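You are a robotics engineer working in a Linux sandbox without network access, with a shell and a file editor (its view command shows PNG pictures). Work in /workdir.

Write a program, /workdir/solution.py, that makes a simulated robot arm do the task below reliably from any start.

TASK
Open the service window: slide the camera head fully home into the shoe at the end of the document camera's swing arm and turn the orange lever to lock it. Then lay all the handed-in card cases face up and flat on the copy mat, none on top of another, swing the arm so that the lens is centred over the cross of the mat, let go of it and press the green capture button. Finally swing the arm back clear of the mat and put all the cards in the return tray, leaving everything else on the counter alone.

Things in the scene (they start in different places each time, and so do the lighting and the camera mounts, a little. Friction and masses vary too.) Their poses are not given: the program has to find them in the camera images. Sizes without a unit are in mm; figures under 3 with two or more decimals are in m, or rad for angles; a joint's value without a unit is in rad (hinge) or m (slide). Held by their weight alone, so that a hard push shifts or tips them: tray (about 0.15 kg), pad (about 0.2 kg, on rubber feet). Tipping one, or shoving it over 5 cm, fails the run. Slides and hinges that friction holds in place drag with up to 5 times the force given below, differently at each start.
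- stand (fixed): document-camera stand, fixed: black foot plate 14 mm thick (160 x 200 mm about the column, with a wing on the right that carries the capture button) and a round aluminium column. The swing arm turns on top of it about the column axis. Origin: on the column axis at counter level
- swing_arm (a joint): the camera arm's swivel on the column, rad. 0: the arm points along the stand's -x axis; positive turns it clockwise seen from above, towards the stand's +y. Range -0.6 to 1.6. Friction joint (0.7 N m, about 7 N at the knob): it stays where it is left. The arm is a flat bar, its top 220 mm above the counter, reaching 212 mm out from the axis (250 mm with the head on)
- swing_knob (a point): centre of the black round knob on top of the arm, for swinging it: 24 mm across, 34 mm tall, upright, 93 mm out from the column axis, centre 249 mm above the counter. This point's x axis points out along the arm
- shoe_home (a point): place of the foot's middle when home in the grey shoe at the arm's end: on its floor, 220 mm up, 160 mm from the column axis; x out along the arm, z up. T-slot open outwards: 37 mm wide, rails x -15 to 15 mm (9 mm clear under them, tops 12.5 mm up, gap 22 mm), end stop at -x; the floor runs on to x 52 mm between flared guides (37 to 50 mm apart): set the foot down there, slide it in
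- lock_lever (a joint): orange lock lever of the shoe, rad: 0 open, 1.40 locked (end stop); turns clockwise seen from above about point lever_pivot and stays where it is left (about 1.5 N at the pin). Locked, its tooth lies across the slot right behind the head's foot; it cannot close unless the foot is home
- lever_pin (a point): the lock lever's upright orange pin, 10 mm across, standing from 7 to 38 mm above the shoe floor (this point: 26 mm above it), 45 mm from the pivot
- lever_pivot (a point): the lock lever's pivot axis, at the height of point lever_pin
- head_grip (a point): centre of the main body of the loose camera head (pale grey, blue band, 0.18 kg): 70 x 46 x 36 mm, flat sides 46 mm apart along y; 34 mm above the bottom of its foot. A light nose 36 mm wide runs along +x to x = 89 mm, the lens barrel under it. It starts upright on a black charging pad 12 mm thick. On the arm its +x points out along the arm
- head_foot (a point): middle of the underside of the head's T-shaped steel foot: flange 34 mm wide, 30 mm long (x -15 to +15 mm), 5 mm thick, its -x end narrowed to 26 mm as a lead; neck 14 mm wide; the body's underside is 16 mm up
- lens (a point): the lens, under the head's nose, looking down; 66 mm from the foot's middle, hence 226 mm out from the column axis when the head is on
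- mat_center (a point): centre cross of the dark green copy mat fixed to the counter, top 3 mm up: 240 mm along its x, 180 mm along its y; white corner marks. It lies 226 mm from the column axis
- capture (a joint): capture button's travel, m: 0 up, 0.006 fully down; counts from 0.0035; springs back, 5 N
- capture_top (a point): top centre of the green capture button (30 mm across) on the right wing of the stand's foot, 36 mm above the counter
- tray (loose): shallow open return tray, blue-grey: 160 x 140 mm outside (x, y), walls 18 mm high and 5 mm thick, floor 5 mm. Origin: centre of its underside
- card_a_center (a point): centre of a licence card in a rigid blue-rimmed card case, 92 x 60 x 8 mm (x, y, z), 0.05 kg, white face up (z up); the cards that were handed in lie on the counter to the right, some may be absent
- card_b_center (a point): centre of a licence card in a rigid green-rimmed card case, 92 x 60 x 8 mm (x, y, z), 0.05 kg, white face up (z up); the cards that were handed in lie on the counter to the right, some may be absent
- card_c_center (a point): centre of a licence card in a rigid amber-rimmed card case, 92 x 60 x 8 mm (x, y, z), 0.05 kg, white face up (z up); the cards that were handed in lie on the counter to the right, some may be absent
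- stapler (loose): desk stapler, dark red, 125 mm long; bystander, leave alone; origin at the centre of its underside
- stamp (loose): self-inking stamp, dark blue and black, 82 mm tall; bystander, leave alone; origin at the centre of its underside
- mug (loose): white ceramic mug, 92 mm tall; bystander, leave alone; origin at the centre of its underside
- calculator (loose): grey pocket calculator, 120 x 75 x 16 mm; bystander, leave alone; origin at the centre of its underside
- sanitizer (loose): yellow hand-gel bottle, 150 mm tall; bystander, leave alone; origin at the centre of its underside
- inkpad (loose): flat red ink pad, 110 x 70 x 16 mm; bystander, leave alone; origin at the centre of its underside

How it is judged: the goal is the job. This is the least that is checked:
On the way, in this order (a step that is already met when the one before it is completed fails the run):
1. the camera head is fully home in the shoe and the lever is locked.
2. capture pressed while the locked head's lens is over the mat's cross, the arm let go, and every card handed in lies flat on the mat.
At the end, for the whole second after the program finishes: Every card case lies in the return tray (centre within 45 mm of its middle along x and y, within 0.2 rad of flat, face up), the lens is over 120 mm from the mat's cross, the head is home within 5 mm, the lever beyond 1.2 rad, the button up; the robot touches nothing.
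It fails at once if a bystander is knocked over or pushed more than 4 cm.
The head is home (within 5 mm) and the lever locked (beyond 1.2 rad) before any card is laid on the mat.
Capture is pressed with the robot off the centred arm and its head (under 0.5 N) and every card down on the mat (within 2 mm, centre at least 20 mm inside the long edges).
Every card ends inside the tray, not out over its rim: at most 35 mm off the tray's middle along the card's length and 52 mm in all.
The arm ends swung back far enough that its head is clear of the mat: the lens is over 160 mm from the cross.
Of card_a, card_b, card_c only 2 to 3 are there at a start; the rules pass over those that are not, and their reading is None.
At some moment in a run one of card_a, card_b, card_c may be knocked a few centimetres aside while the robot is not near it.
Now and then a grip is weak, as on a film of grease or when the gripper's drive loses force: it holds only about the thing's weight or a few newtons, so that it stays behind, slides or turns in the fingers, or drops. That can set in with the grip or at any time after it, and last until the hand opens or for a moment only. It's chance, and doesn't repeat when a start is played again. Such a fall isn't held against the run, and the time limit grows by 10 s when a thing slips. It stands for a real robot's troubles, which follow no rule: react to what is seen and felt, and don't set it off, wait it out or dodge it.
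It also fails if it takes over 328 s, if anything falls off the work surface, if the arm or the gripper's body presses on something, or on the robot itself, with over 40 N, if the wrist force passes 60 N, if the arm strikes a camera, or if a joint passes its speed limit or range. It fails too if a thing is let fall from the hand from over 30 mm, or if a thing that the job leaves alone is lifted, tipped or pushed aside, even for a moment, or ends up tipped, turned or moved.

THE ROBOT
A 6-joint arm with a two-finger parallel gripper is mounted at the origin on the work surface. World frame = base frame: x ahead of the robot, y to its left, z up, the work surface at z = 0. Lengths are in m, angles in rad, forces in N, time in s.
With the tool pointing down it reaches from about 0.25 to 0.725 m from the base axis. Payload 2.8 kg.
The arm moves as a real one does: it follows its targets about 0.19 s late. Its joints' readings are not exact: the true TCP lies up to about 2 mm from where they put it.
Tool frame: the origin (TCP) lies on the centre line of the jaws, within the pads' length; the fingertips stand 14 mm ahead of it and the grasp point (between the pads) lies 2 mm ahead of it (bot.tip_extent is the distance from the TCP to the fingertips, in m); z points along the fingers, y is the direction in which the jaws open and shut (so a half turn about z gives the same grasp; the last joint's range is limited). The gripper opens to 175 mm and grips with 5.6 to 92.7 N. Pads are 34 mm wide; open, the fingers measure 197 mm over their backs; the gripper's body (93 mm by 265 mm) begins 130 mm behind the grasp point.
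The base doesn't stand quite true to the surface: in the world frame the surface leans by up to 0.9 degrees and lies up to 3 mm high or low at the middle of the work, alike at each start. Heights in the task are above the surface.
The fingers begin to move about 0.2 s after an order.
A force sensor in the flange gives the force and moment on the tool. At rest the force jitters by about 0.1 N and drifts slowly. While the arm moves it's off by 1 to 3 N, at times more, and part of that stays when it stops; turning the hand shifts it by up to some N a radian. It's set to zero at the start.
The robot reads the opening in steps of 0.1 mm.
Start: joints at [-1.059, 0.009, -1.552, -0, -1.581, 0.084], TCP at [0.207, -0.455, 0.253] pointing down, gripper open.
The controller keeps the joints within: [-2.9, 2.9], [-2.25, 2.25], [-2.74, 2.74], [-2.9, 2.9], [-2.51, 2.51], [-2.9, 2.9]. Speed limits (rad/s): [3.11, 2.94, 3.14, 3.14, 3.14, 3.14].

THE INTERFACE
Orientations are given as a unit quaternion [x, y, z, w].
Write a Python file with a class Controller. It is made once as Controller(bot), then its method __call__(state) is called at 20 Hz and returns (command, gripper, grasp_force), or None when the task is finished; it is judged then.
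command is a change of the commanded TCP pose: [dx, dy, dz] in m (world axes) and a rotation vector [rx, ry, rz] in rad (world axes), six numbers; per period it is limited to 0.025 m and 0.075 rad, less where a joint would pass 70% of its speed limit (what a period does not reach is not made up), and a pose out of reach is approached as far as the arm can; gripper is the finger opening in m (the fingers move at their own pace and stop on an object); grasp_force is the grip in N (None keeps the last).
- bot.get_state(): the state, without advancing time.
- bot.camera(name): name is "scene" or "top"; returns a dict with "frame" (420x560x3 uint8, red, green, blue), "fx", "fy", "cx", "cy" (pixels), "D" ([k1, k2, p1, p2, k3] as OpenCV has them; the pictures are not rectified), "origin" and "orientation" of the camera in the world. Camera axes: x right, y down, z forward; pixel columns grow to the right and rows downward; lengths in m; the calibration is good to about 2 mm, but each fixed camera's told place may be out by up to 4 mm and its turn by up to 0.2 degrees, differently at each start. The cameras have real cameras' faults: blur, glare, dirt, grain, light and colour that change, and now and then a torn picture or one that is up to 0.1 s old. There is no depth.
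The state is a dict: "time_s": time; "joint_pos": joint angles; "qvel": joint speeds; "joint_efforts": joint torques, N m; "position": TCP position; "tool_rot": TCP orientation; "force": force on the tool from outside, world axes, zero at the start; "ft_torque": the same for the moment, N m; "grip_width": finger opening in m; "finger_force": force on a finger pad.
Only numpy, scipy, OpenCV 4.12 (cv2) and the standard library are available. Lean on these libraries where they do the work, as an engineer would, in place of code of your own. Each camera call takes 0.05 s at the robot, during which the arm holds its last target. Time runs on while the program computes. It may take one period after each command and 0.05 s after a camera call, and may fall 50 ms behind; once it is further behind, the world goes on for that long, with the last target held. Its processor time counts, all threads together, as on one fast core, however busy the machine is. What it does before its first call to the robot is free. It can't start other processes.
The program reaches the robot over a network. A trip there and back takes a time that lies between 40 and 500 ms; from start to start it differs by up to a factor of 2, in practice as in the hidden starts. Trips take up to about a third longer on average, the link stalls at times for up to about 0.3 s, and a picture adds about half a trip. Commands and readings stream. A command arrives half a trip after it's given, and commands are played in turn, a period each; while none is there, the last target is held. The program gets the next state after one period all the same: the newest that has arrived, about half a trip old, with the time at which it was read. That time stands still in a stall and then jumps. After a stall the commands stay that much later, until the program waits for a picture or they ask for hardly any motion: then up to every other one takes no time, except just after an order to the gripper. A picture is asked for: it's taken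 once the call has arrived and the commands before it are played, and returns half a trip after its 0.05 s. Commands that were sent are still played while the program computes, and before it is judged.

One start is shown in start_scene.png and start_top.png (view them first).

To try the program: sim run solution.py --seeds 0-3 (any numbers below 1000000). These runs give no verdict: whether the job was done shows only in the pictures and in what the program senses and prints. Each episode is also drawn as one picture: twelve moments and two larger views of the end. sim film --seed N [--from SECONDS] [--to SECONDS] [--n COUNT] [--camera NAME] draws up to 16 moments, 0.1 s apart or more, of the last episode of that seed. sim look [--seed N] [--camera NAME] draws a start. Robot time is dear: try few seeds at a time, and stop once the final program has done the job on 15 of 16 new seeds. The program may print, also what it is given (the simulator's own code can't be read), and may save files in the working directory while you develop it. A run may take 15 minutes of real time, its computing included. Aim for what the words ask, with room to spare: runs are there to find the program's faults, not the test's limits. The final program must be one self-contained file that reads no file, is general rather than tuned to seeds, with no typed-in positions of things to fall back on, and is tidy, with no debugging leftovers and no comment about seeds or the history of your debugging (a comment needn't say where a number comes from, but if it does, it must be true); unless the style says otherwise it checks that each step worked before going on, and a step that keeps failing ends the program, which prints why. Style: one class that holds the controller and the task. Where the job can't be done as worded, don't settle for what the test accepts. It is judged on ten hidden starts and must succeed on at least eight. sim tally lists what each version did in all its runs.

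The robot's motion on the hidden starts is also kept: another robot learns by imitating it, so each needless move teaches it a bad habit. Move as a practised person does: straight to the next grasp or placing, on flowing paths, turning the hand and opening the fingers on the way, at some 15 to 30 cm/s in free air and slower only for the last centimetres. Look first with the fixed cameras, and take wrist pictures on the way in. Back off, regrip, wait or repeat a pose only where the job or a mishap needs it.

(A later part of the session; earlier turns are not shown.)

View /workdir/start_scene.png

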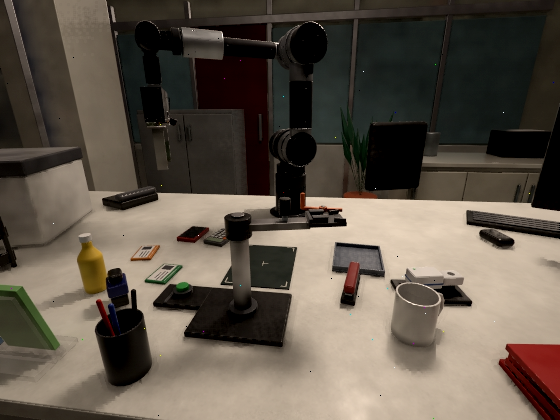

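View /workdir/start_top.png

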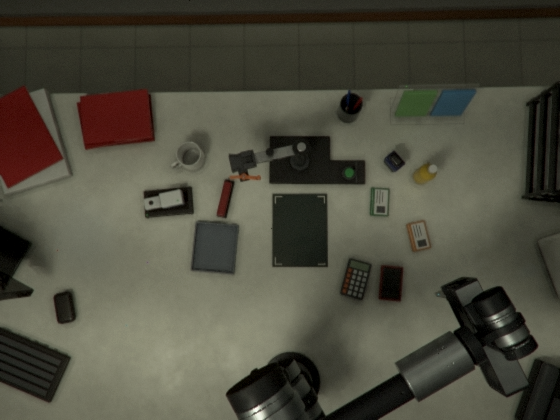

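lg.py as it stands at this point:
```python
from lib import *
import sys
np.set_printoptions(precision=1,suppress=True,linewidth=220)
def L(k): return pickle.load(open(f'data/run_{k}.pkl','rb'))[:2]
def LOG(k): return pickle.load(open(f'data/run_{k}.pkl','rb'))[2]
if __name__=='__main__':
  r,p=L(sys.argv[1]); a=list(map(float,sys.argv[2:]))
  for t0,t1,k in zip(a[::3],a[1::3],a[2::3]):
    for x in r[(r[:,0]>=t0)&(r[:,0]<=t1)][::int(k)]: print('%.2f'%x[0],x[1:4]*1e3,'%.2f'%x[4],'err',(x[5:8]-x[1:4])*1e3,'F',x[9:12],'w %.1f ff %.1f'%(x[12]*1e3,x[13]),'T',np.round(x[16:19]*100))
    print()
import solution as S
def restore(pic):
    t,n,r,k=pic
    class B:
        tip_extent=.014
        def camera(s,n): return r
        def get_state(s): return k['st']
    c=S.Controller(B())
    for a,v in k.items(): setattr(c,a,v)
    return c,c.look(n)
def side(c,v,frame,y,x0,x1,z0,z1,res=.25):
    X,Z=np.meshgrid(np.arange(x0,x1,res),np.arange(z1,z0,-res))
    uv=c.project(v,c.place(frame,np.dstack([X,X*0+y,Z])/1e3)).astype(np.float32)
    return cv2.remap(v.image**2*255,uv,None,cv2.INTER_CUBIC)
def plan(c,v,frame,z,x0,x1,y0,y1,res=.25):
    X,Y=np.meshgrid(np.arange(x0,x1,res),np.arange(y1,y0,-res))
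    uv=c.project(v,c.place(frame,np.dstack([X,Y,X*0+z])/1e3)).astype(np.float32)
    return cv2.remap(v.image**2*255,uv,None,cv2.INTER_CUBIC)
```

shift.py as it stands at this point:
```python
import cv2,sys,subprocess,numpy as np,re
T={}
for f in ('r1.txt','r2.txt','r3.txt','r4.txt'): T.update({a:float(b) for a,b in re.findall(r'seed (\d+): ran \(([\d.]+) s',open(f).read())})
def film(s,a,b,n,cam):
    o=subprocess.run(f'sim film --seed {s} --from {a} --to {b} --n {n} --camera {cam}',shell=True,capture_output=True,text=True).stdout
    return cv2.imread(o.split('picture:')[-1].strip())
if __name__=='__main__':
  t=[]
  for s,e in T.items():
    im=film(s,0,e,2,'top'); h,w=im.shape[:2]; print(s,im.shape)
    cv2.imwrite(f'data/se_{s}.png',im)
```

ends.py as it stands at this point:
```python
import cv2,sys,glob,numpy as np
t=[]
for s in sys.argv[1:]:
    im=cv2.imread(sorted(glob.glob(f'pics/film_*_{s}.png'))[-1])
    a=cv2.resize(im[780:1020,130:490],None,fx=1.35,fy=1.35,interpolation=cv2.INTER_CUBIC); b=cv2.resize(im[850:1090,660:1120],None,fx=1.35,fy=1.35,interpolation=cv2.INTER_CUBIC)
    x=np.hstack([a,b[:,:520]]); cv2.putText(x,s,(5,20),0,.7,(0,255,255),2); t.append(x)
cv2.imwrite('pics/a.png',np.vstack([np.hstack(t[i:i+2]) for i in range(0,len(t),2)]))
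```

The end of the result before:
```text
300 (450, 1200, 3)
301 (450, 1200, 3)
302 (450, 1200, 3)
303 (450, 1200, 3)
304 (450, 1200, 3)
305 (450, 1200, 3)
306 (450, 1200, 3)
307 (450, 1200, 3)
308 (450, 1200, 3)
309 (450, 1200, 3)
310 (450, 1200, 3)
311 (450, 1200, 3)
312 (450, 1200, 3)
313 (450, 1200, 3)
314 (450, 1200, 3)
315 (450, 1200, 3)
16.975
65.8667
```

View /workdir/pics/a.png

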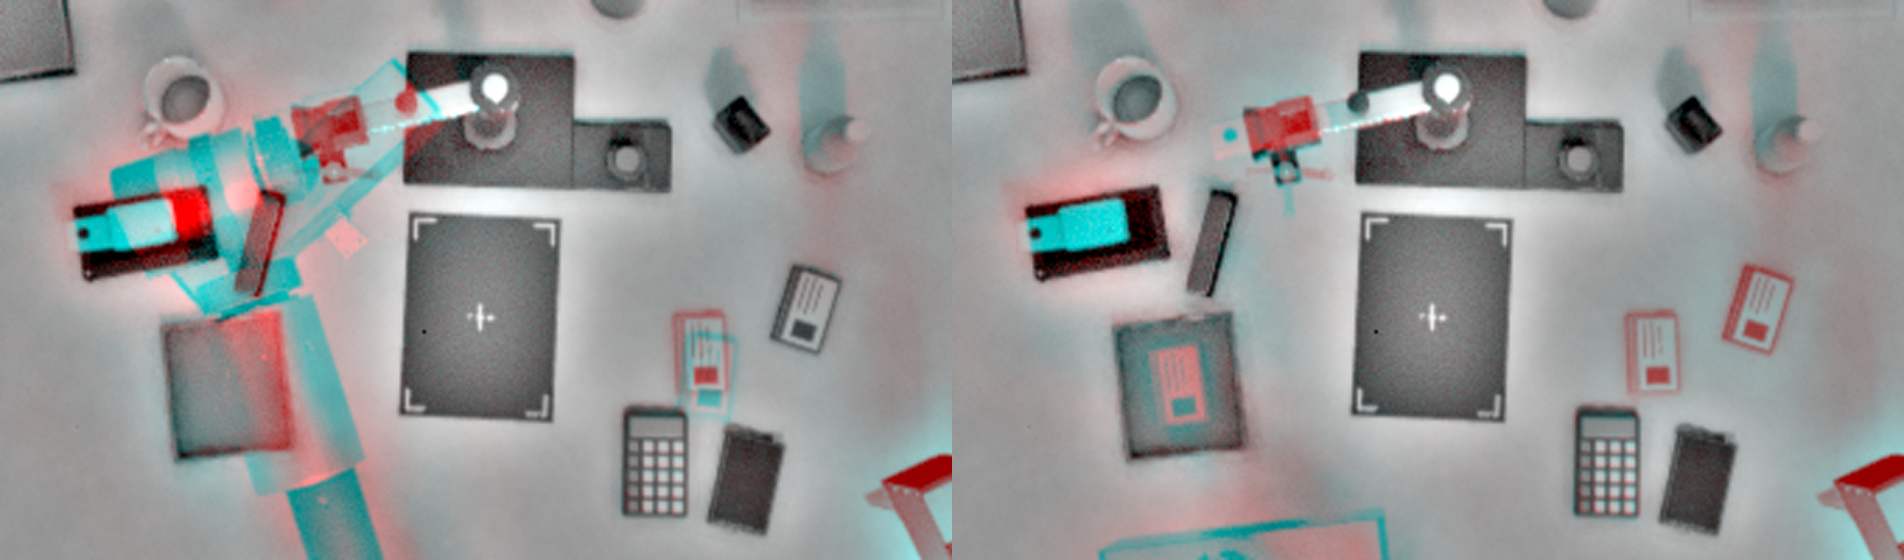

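```bash
cd /workdir && python3 - <<'EOF'
from lg import *
r,p=L('419522'); tops=[x for x in p if x[1]=='top']
def g(im):
    a=np.log(im.astype(np.float32).mean(2)+10); return a-cv2.GaussianBlur(a,(0,0),6)
a=g(tops[0][2]['frame'])
for x in tops[1:14]:
    b=g(x[2]['frame']); o=[]
    for (y0,y1,x0,x1) in ((262,299,338,368),(264,304,371,404),(140,165,372,398)):
        try: cc,W=cv2.findTransformECC(a[y0:y1,x0:x1],b[y0:y1,x0:x1],np.eye(2,3,dtype=np.float32),cv2.MOTION_TRANSLATION); o.append((round(cc,2),W[:,2]*3.2))
        except Exception: o.append(None)
    print('%.1f'%x[0],o)
t=[]
for s in range(300,316):
    im=cv2.imread(f'data/se_{s}.png'); A,B=g(im[:,:600]),g(im[:,600:])
    x=(np.dstack([A,A,B])*200+150).clip(0,255).astype(np.uint8)[125:335,150:480].copy(); x=cv2.resize(x,None,fx=1.5,fy=1.5,interpolation=cv2.INTER_CUBIC); cv2.putText(x,str(s),(5,20),0,.7,(0,0,0),2); t.append(x)
cv2.imwrite('pics/a.png',np.vstack([np.hstack(t[i:i+4]) for i in range(0,16,4)]))
EOF
python3 lg.py 419522 20 23 3
```

View /workdir/pics/a.png

```text
0.0 [(1.0, array([0., 0.], dtype=float32)), (1.0, array([-0.1,  0. ], dtype=float32)), (1.0, array([-0. , -0.1], dtype=float32))]
0.0 [(1.0, array([ 0., -0.], dtype=float32)), (1.0, array([-0.1,  0. ], dtype=float32)), (1.0, array([ 0. , -0.1], dtype=float32))]
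17.0 [(0.99, array([-0.5,  1.1], dtype=float32)), (1.0, array([0.1, 0.2], dtype=float32)), (0.99, array([-0.3, -0.5], dtype=float32))]
17.0 [(0.99, array([-0.4,  1.1], dtype=float32)), (1.0, array([0.1, 0.1], dtype=float32)), (0.99, array([-0.3, -0.6], dtype=float32))]
20.1 [(0.27, array([ 40.2, -53.6], dtype=float32)), (0.76, array([ 0.5, -0.1], dtype=float32)), (0.96, array([-0. ,  1.1], dtype=float32))]
21.1 [(0.28, array([ 0.1, -0.9], dtype=float32)), (0.7, array([ 1.6, -1.2], dtype=float32)), (0.97, array([-0. , -0.6], dtype=float32))]
23.8 [(0.98, array([-0.7,  1.9], dtype=float32)), (1.0, array([-0.1,  0.2], dtype=float32)), (0.99, array([-0.3, -0.6], dtype=float32))]
27.3 [None, (0.63, array([-6.6, 14.9], dtype=float32)), (0.95, array([0.1, 1.2], dtype=float32))]
30.2 [(0.98, array([-0.7,  2. ], dtype=float32)), (1.0, array([-0.1,  0.2], dtype=float32)), (0.99, array([-0.3, -0.4], dtype=float32))]
33.3 [(0.98, array([-0.7,  1.8], dtype=float32)), (1.0, array([-0.1,  0.1], dtype=float32)), (0.99, array([-0.3, -0.7], dtype=float32))]
36.5 [(0.98, array([-0.7,  1.9], dtype=float32)), (1.0, array([-0.1,  0.1], dtype=float32)), (0.99, array([-0.4, -0.6], dtype=float32))]
39.0 [(0.93, array([-0.2,  2.1], dtype=float32)), (1.0, array([-0.1,  0.2], dtype=float32)), (0.98, array([ 0.4, -0.5], dtype=float32))]
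40.8 [(0.93, array([-0.3,  1.8], dtype=float32)), (1.0, array([-0.1,  0.1], dtype=float32)), (0.98, array([ 0.3, -0.5], dtype=float32))]
20.05 [ 426.4 -250.2   98.9] -0.08 err [-15.5 -36.2 -39.6] F [ 1.1 -1.3 -0.3] w 80.0 ff 0.0 T [-7.  9. -4.]
20.50 [ 411.1 -285.9   57.9] -0.15 err [ -0.5  -1.1 -12.8] F [ 1.6 -1.  -0. ] w 80.0 ff 0.0 T [ 1.  4. -3.]
20.65 [ 411.9 -286.9   55.9] -0.15 err [ -1.3  -0.1 -28. ] F [ 1.5 -0.7  2.1] w 80.0 ff 0.0 T [ 4.  5. -4.]
20.79 [ 411.8 -287.2   44.3] -0.15 err [ -1.1   0.2 -24.8] F [ 1.9 -0.7  1.1] w 80.0 ff 0.0 T [ 3.  3. -4.]
20.94 [ 410.4 -286.8   29.2] -0.15 err [  0.3  -0.2 -13. ] F [ 1.7 -0.5 -0.8] w 80.0 ff 0.0 T [ 3.  6. -5.]
21.09 [ 410.8 -287.2   17.6] -0.15 err [-0.1  0.2 -2.1] F [ 1.5 -0.8  0.3] w 80.0 ff 0.0 T [ 4.  5. -3.]
21.39 [ 410.9 -287.3   16.7] -0.15 err [-0.3  0.4 -1.2] F [ 1.3 -1.2  0.1] w 68.0 ff 0.0 T [ 4.  4. -4.]
21.54 [ 410.9 -287.4   16.6] -0.15 err [-0.2  0.4  2.8] F [ 1.  -0.2  2.8] w 59.7 ff 20.0 T [14.  9. -4.]
21.70 [ 410.9 -287.4   16.6] -0.15 err [-0.2  1.2 20.4] F [ 1.1 -0.5  2.7] w 59.7 ff 20.0 T [15.  9. -4.]
21.75 [ 410.9 -287.4   16.6] -0.15 err [ 0.9 18.2 32.4] F [ 1.3 -0.7  3. ] w 59.7 ff 20.0 T [13.  7. -4.]
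21.99 [ 409.8 -286.8   31.9] -0.15 err [ 4.5 53.8 23.5] F [ 2.  -1.2 -0.3] w 59.7 ff 20.0 T [-3. -3. -3.]
22.14 [ 411.7 -280.1   44.2] -0.15 err [ 5.4 88.1 12.9] F [ 1.9 -3.  -0.1] w 59.7 ff 20.0 T [-21.   3.  -4.]
22.29 [ 414.4 -253.3   53.2] -0.14 err [  5.5 102.4   4.7] F [ 0.8 -2.5 -0.3] w 59.7 ff 20.0 T [-5.  6. -4.]
22.44 [ 417.5 -215.8   57.9] -0.13 err [  5.1 105.9   0.7] F [ 2.4 -1.7 -0.3] w 59.7 ff 20.0 T [ 2.  5. -3.]
22.59 [ 420.5 -175.5   59.7] -0.12 err [  4.9 106.5  -0.4] F [ 2.4 -1.2 -0.8] w 59.7 ff 20.0 T [ 5.  6. -4.]
22.74 [ 423.4 -134.6   60.6] -0.11 err [  4.8 106.7  -1.7] F [ 2.2 -1.4 -0.2] w 59.7 ff 20.0 T [ 4.  6. -4.]
22.89 [426.3 -93.7  61.4] -0.10 err [  4.3 101.4  -7.6] F [ 0.9 -1.8 -0.7] w 59.7 ff 20.0 T [ 2.  6. -3.]
```

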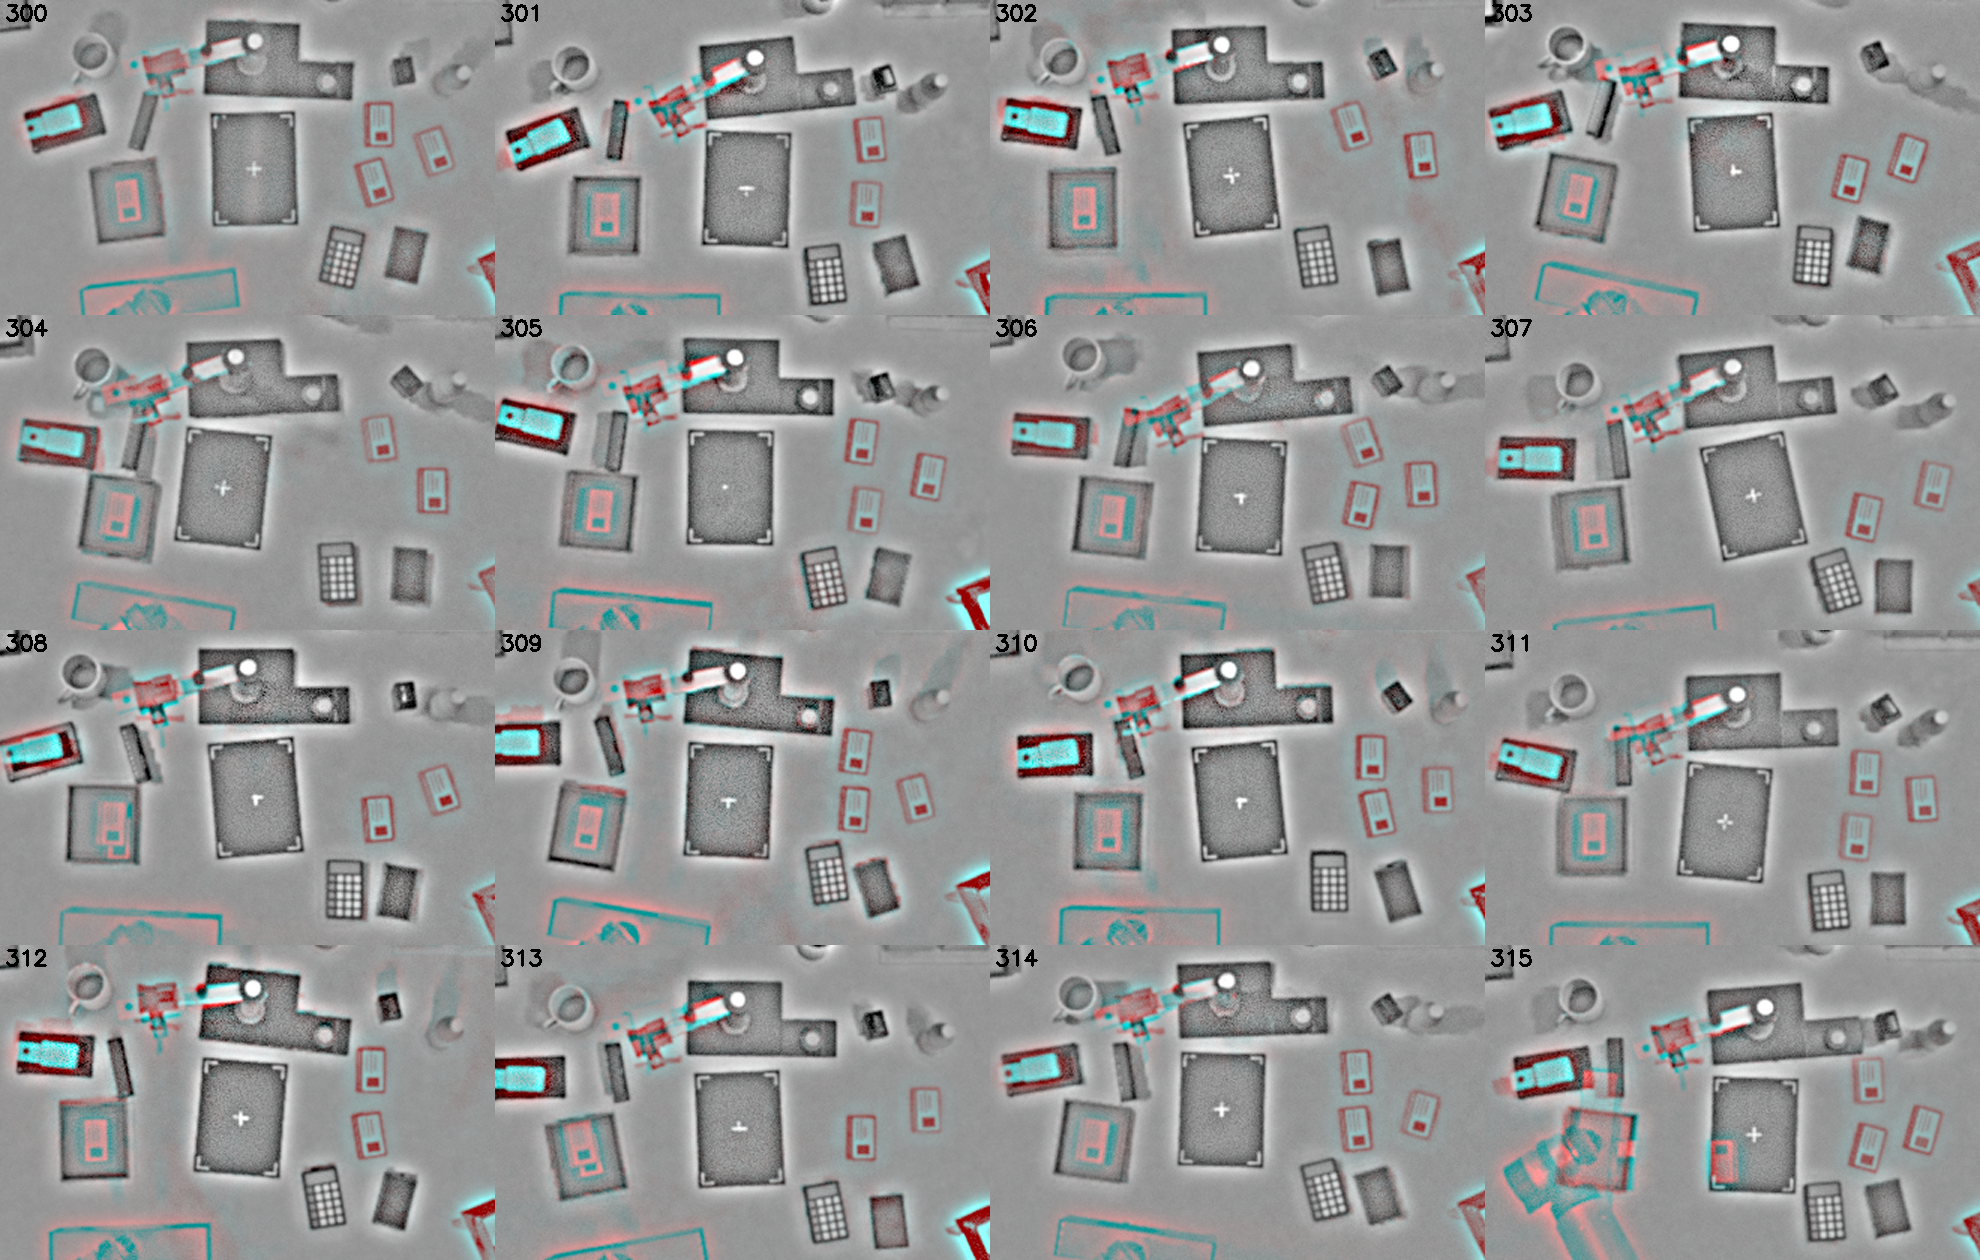

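```bash
cd /workdir && python3 - <<'EOF'
from shift import *
np.set_printoptions(precision=1,suppress=True)
def g(im):
    a=np.log(im.astype(np.float32).mean(2)+10); return a-cv2.GaussianBlur(a,(0,0),6)
im=cv2.imread('data/se_305.png'); A=g(im[:,:600]); t=[]
y0,y1,x0,x1=288,324,352,386
for a,b in ((3,6),(9,12),(15,18),(21,24),(27,30),(33,36),(40,79)):
    im=film(305,a,b,2,'top')
    for k,tt in enumerate((a,b)):
        fr=im[:,600*k:600*k+600]; B=g(fr)
        try:
            cc,W=cv2.findTransformECC(A[y0:y1,x0:x1],B[y0:y1,x0:x1],np.eye(2,3,dtype=np.float32),cv2.MOTION_EUCLIDEAN); print(tt,round(cc,2),(W@[17,18,1]-[17,18])*3.0,'%.3f'%W[1,0])
        except Exception: print(tt,'hidden')
        x=cv2.resize(fr[215:335,330:430],None,fx=2.8,fy=2.8,interpolation=cv2.INTER_CUBIC); cv2.putText(x,str(tt),(5,20),0,.7,(0,255,255),2); t.append(x)
cv2.imwrite('pics/a.png',np.vstack([np.hstack(t[:7]),np.hstack(t[7:])]))
EOF
```

View /workdir/pics/a.png

```text
3 hidden
6 0.91 [-0.8  0.2] -0.002
9 0.92 [-0.9  0.1] 0.001
12 0.92 [-0.9  0.1] 0.001
15 0.93 [-0.8  0.1] 0.003
18 0.91 [-1.   0.1] 0.012
21 0.29 [ -4.6 -12.2] -0.094
24 0.91 [-0.9  0.1] 0.014
27 0.13 [4.9 6.6] -0.250
30 0.55 [-0.2 -0.9] 0.083
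33 0.47 [ 37.1 -42.9] 0.837
36 0.88 [-0.8  0.2] -0.001
40 0.91 [-0.9  0.2] -0.004
79 0.92 [-0.8  0.2] 0.003
```

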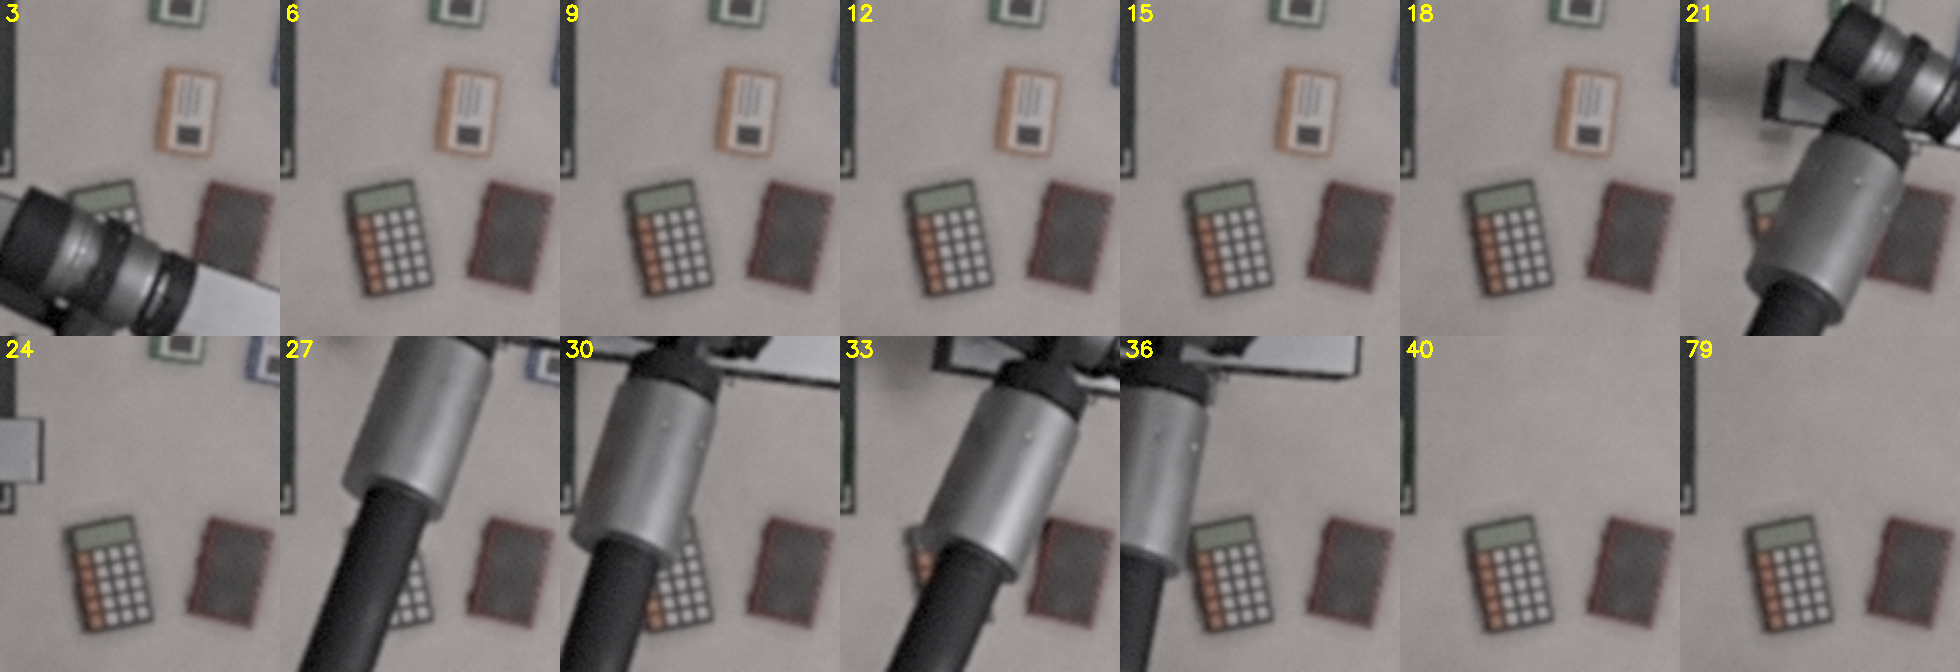

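```bash
cd /workdir && python3 - <<'EOF'
from shift import *
np.set_printoptions(precision=1,suppress=True)
def g(im):
    a=np.log(im.astype(np.float32).mean(2)+10); return a-cv2.GaussianBlur(a,(0,0),4)
t=[]
for s,e in T.items():
    im=film(s,6.5,e,2,'top'); im0=cv2.imread(f'data/se_{s}.png')
    A,A2,B=g(im0[:,:600]),g(im[:,:600]),g(im0[:,600:]); hits=[]
    for y in range(130,325,8):
        for x in range(150,470,8):
            sl=np.s_[y:y+24,x:x+24]
            if A[sl].std()<.04: continue
            try: cc,W=cv2.findTransformECC(A[sl],B[sl],np.eye(2,3,dtype=np.float32),cv2.MOTION_TRANSLATION,(3,30,1e-3),None,3)
            except Exception: continue
            gy,gx=np.gradient(A[sl]); H=np.array([[(gx*gx).sum(),(gx*gy).sum()],[(gx*gy).sum(),(gy*gy).sum()]]); d=W[:,2]*3
            m=np.sqrt(d@H@d/np.linalg.eigvalsh(H)[1])
            if cc>.85 and m>2: hits.append((x+12,y+12,round(float(m),1)))
    print(s,sorted(hits,key=lambda h:-h[2])[:8],len(hits))
EOF
python3 - <<'EOF'
import cv2,numpy as np
t=[]
for s in (315,309,313,308):
    im=cv2.imread(f'/workdir/data/se_{s}.png')
    t.append(np.hstack([cv2.resize(im[130:330,150+o:480+o],None,fx=2.6,fy=2.0,interpolation=cv2.INTER_CUBIC) for o in (0,600)]))
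cv2.imwrite('/workdir/pics/a.png',np.vstack(t))
EOF
```

```text
300 [(186, 182, 9.2), (258, 206, 4.9), (274, 142, 4.8), (242, 190, 3.8), (290, 166, 3.6), (250, 206, 3.6), (282, 150, 3.5), (290, 158, 3.5)] 17
301 [(202, 278, 29.8), (218, 294, 26.0), (218, 246, 15.7), (298, 158, 14.1), (290, 182, 12.7), (290, 174, 10.9), (298, 182, 10.9), (298, 174, 9.8)] 25
302 [(234, 254, 15.2), (266, 182, 6.5), (274, 166, 4.9), (274, 174, 4.9), (266, 166, 4.4), (274, 158, 4.1), (282, 166, 3.9), (282, 174, 3.8)] 22
303 [(282, 158, 8.1), (290, 166, 8.1), (290, 158, 6.7), (266, 150, 6.4), (298, 166, 6.3), (298, 174, 6.3), (298, 158, 5.5), (194, 254, 5.3)] 18
304 [(250, 270, 24.3), (186, 190, 9.1), (218, 206, 5.3), (218, 214, 5.1), (274, 158, 4.9), (218, 198, 4.7), (282, 166, 4.2), (282, 158, 3.8)] 21
305 [(466, 294, 54.0), (202, 246, 31.1), (226, 278, 19.8), (274, 174, 12.6), (282, 174, 11.7), (274, 158, 10.9), (282, 158, 9.9), (290, 166, 9.4)] 26
306 [(250, 270, 22.3), (306, 174, 8.7), (290, 166, 8.5), (298, 166, 7.7), (306, 166, 7.2), (282, 166, 6.5), (242, 206, 5.5), (234, 206, 5.0)] 11
307 [(202, 262, 30.7), (202, 278, 30.5), (274, 166, 8.8), (226, 206, 8.0), (282, 174, 7.6), (282, 166, 7.5), (290, 174, 5.7), (290, 182, 5.3)] 19
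308 [(210, 278, 11.6), (218, 230, 10.1), (250, 198, 4.2), (290, 150, 3.1), (162, 182, 3.0), (290, 158, 2.7), (282, 150, 2.6), (242, 286, 2.3)] 11
309 [(194, 262, 12.5), (250, 206, 8.4), (370, 158, 5.6), (378, 158, 4.8), (362, 158, 4.4), (242, 246, 4.4), (378, 166, 4.2), (410, 270, 3.5)] 37
310 [(234, 246, 21.5), (250, 254, 19.9), (250, 270, 13.8), (274, 166, 5.6), (274, 174, 5.4), (274, 158, 5.3), (282, 166, 5.1), (282, 174, 5.0)] 38
311 [(282, 174, 9.8), (290, 182, 9.7), (290, 190, 9.6), (290, 174, 8.7), (298, 182, 8.3), (298, 174, 7.5), (306, 190, 7.0), (306, 182, 5.9)] 19
312 [(458, 326, 38.6), (202, 230, 12.1), (194, 230, 10.8), (194, 238, 9.0), (186, 230, 8.6), (282, 158, 8.1), (282, 166, 8.0), (282, 174, 7.9)] 26
313 [(290, 150, 13.7), (282, 182, 13.6), (274, 174, 13.4), (266, 158, 12.0), (290, 174, 12.0), (282, 166, 11.4), (274, 166, 11.1), (290, 166, 9.3)] 16
314 [(242, 254, 22.8), (242, 262, 20.0), (226, 294, 19.2), (170, 190, 18.7), (178, 230, 11.4), (202, 254, 6.5), (282, 158, 5.2), (274, 150, 4.9)] 16
315 [(162, 214, 57.9), (226, 206, 18.3), (242, 294, 12.8), (298, 254, 12.4), (250, 294, 11.9), (330, 278, 11.5), (290, 278, 10.4), (306, 254, 10.3)] 35
```

```bash
cd /workdir && python3 - <<'EOF'
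from shift import *
def g(im):
    a=np.log(im.astype(np.float32).mean(2)+10); return a-cv2.GaussianBlur(a,(0,0),5)
L=[];R=[]
for s,e in T.items():
    im=film(s,0.5,e-.3,2,'top'); cv2.imwrite(f'data/sf_{s}.png',im); A,B=g(im[:,:600]),g(im[:,600:])
    o=(np.dstack([A,A,B])*300+150).clip(0,255).astype(np.uint8)
    for lst,x in ((L,cv2.resize(o[135:245,150:275],None,fx=3.6,fy=3.6,interpolation=cv2.INTER_CUBIC)),(R,cv2.resize(np.vstack([o[145:200,340:470],o[262:335,340:470]]),None,fx=3.4,fy=3.4,interpolation=cv2.INTER_CUBIC))):
        cv2.putText(x,s,(5,20),0,.7,(0,0,0),2); lst.append(x)
for n,t in (('a',L),('b',R)): cv2.imwrite(f'pics/{n}.png',np.vstack([np.hstack(t[i:i+4]) for i in range(0,16,4)]))
EOF
```

View /workdir/pics/a.png

View /workdir/pics/b.png

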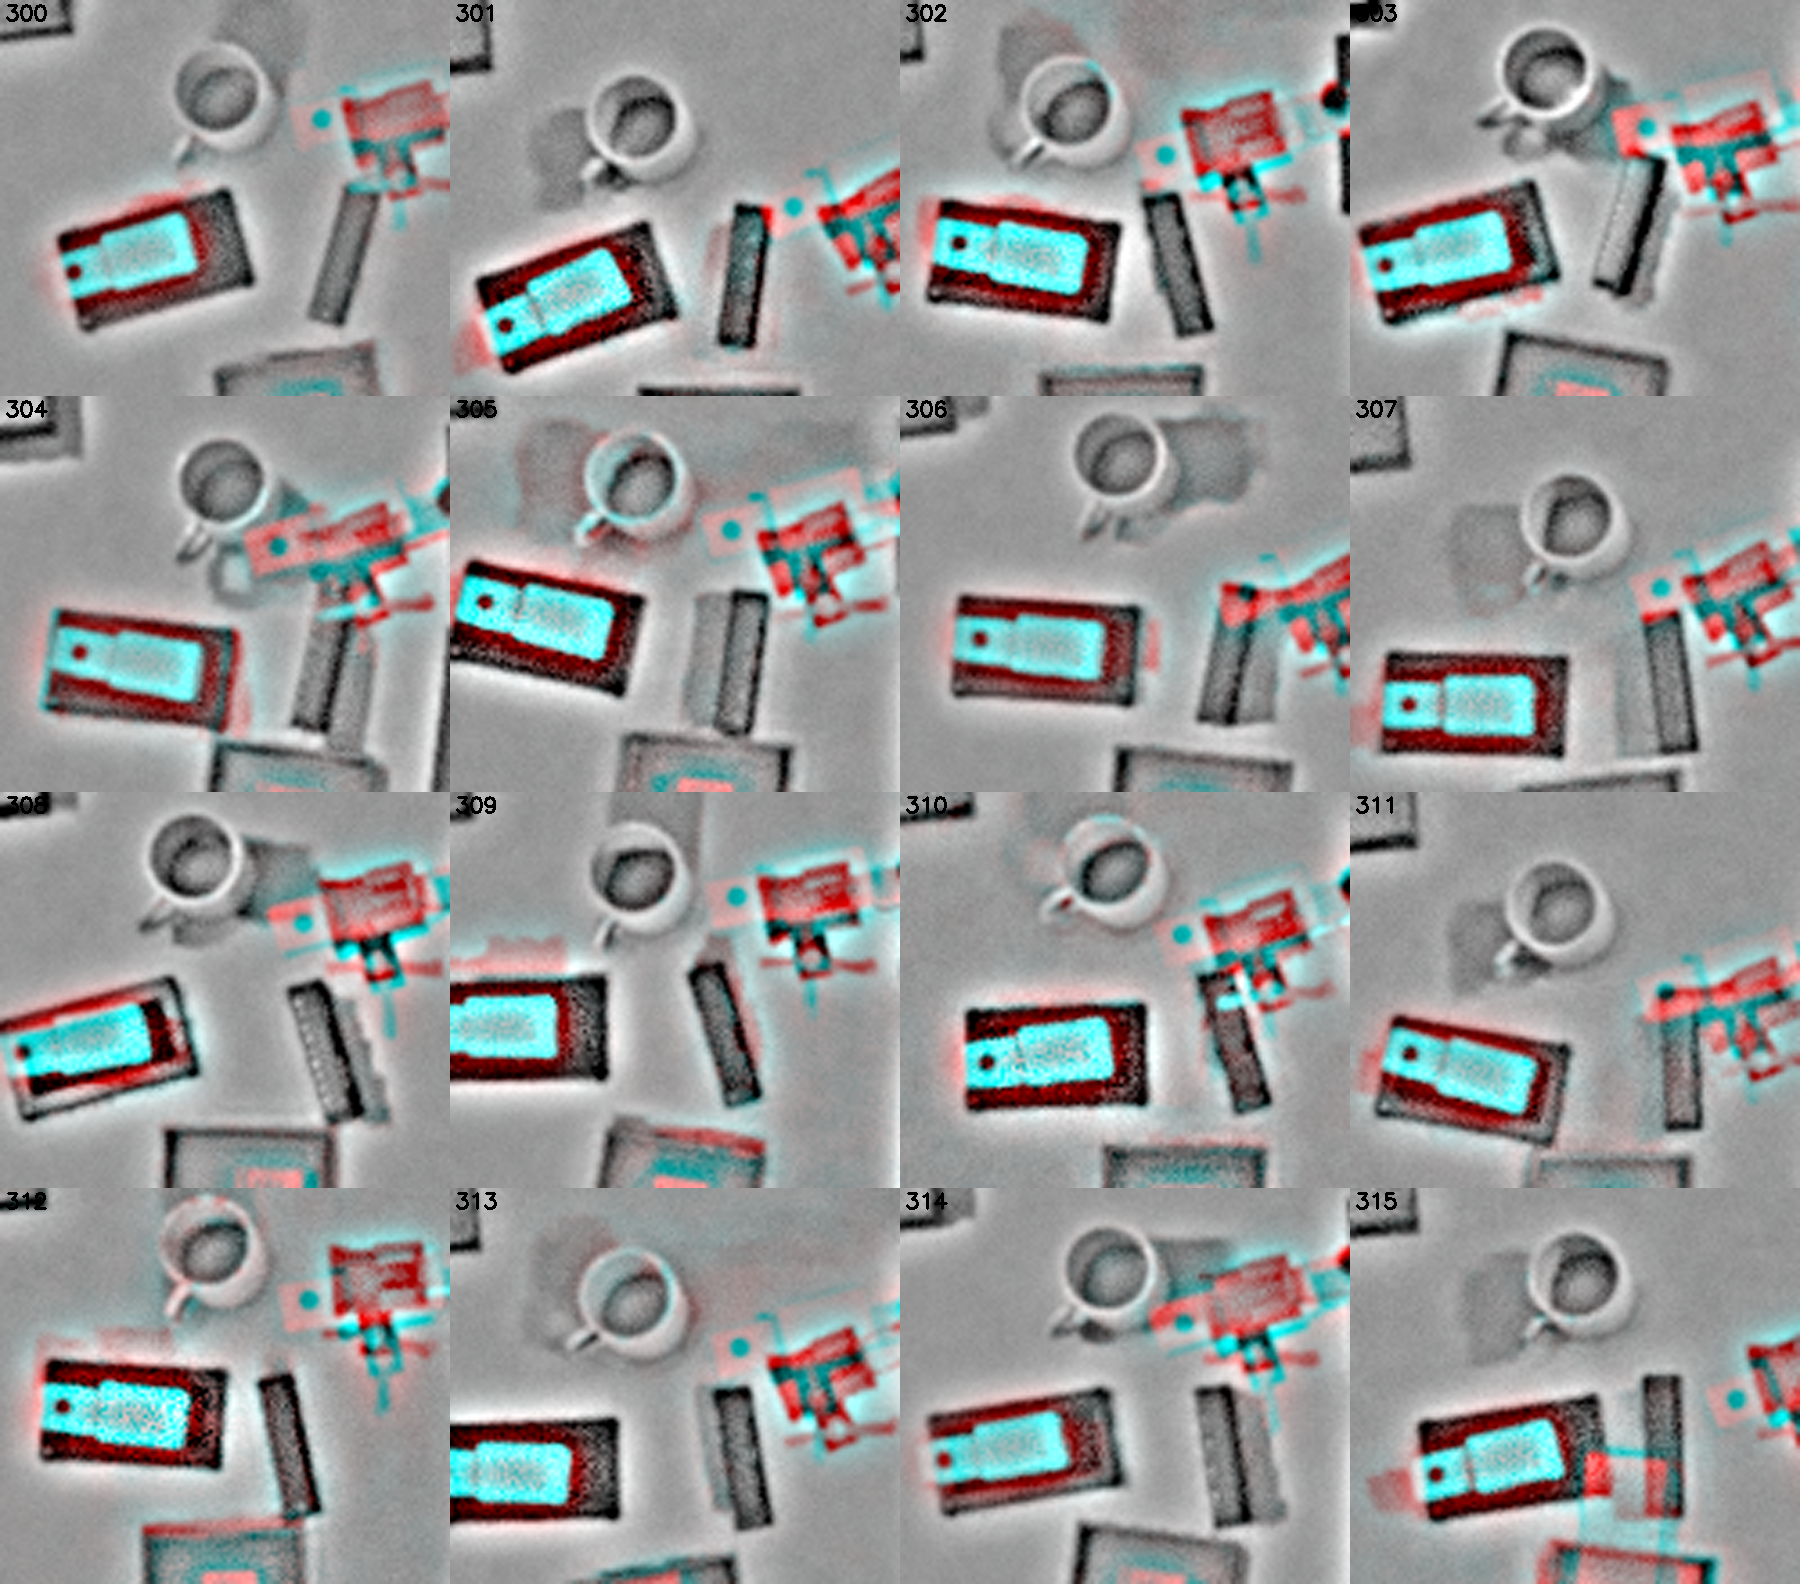

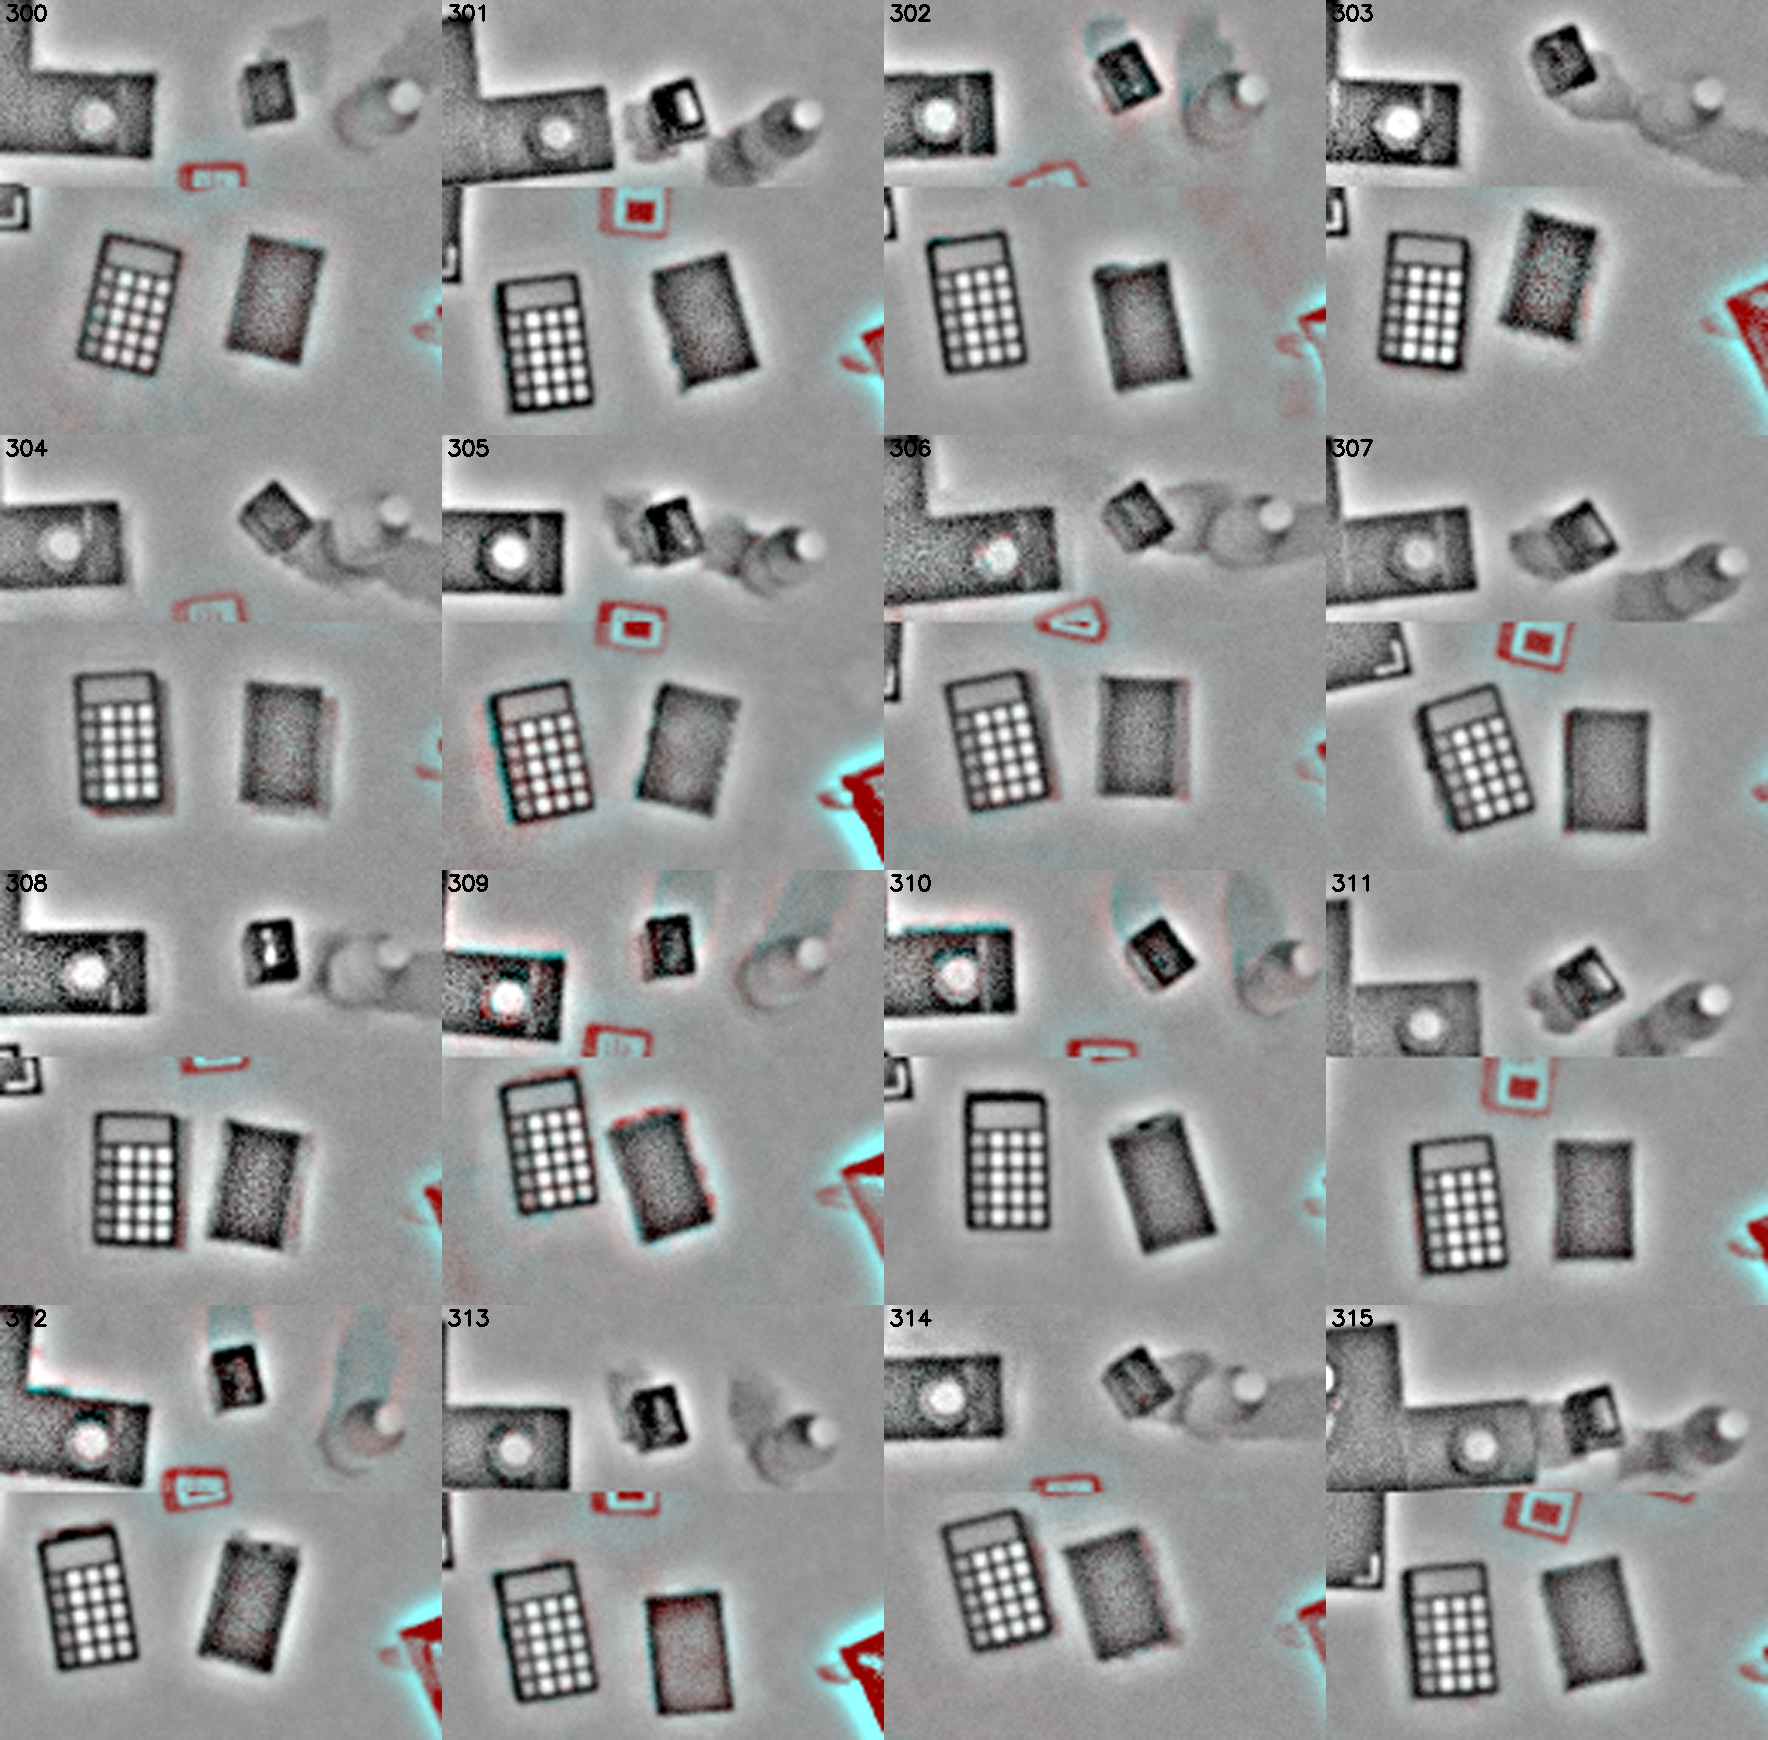

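```bash
cd /workdir && python3 - <<'EOF'
from shift import *
im=cv2.imread('data/sf_304.png'); 
for o in (0,600):
    x=im[188:232,155+o:225+o].astype(np.float32).mean(2); row=x[28:32].mean(0); print(np.round(row).astype(int)[2:14],np.round(row).astype(int)[54:68])
t=[]
for a,b in ((9.5,11),(12.5,13.2),(13.8,14.4),(15,15.6),(16.4,18)):
    im=film(304,a,b,2,'scene')
    for k,tt in enumerate((a,b)):
        fr=im[:,600*k:600*k+600]; x=cv2.resize(fr[170:350,330:560],None,fx=1.7,fy=1.7,interpolation=cv2.INTER_CUBIC); cv2.putText(x,str(tt),(5,20),0,.7,(0,255,255),2); t.append(x)
cv2.imwrite('pics/a.png',np.vstack([np.hstack(t[:5]),np.hstack(t[5:])]))
EOF
```

View /workdir/pics/a.png

```text
[148 147 143 143 137 119  92  77  73  69  65  63] [ 42  47  50  46  48  62  81  89  96 102 114 127 136 139]
[147 146 140 125  98  83  79  70  67  68  66  65] [ 63  61  59  66  88 107 123 133 140 142 144 145 145 144]
```

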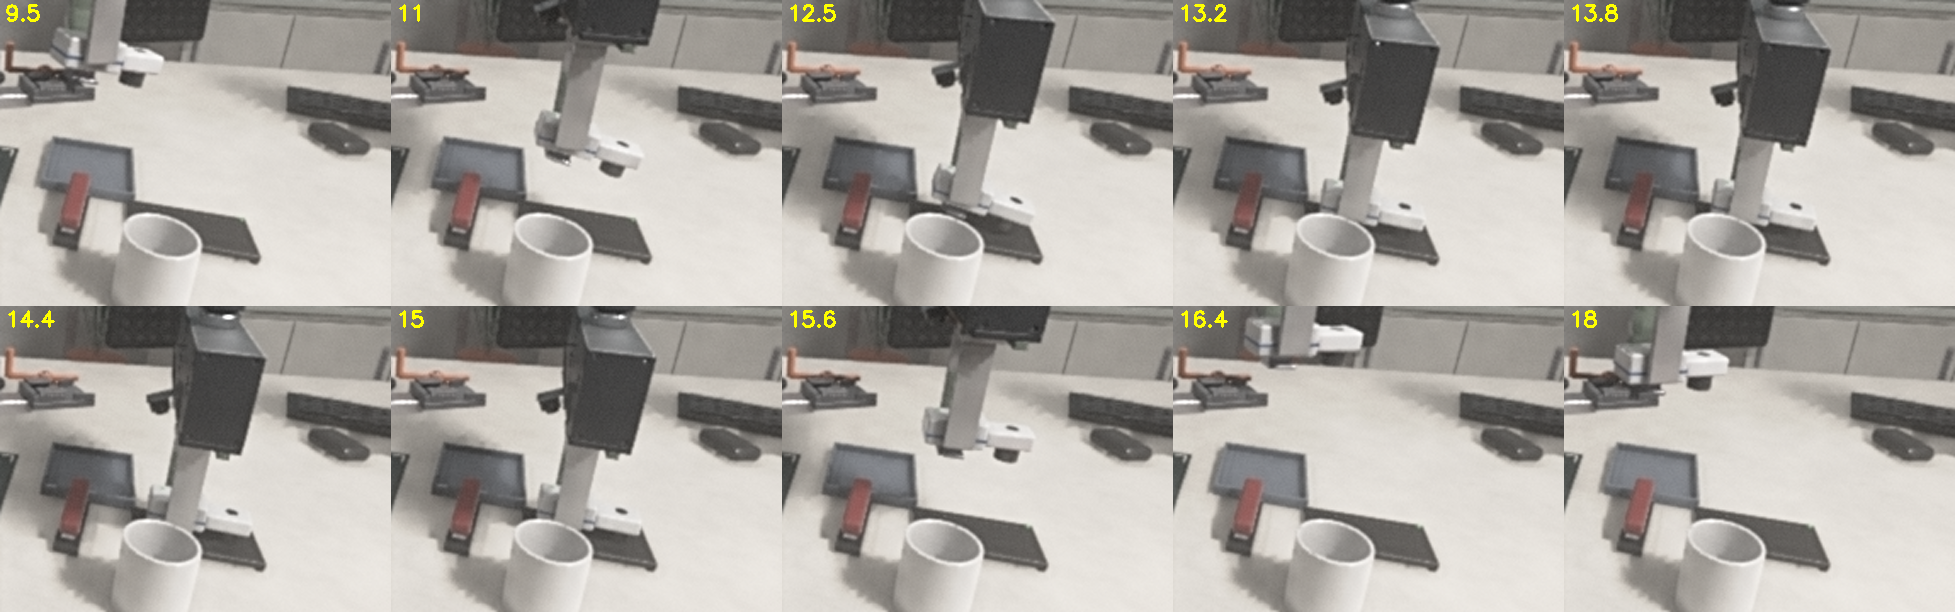

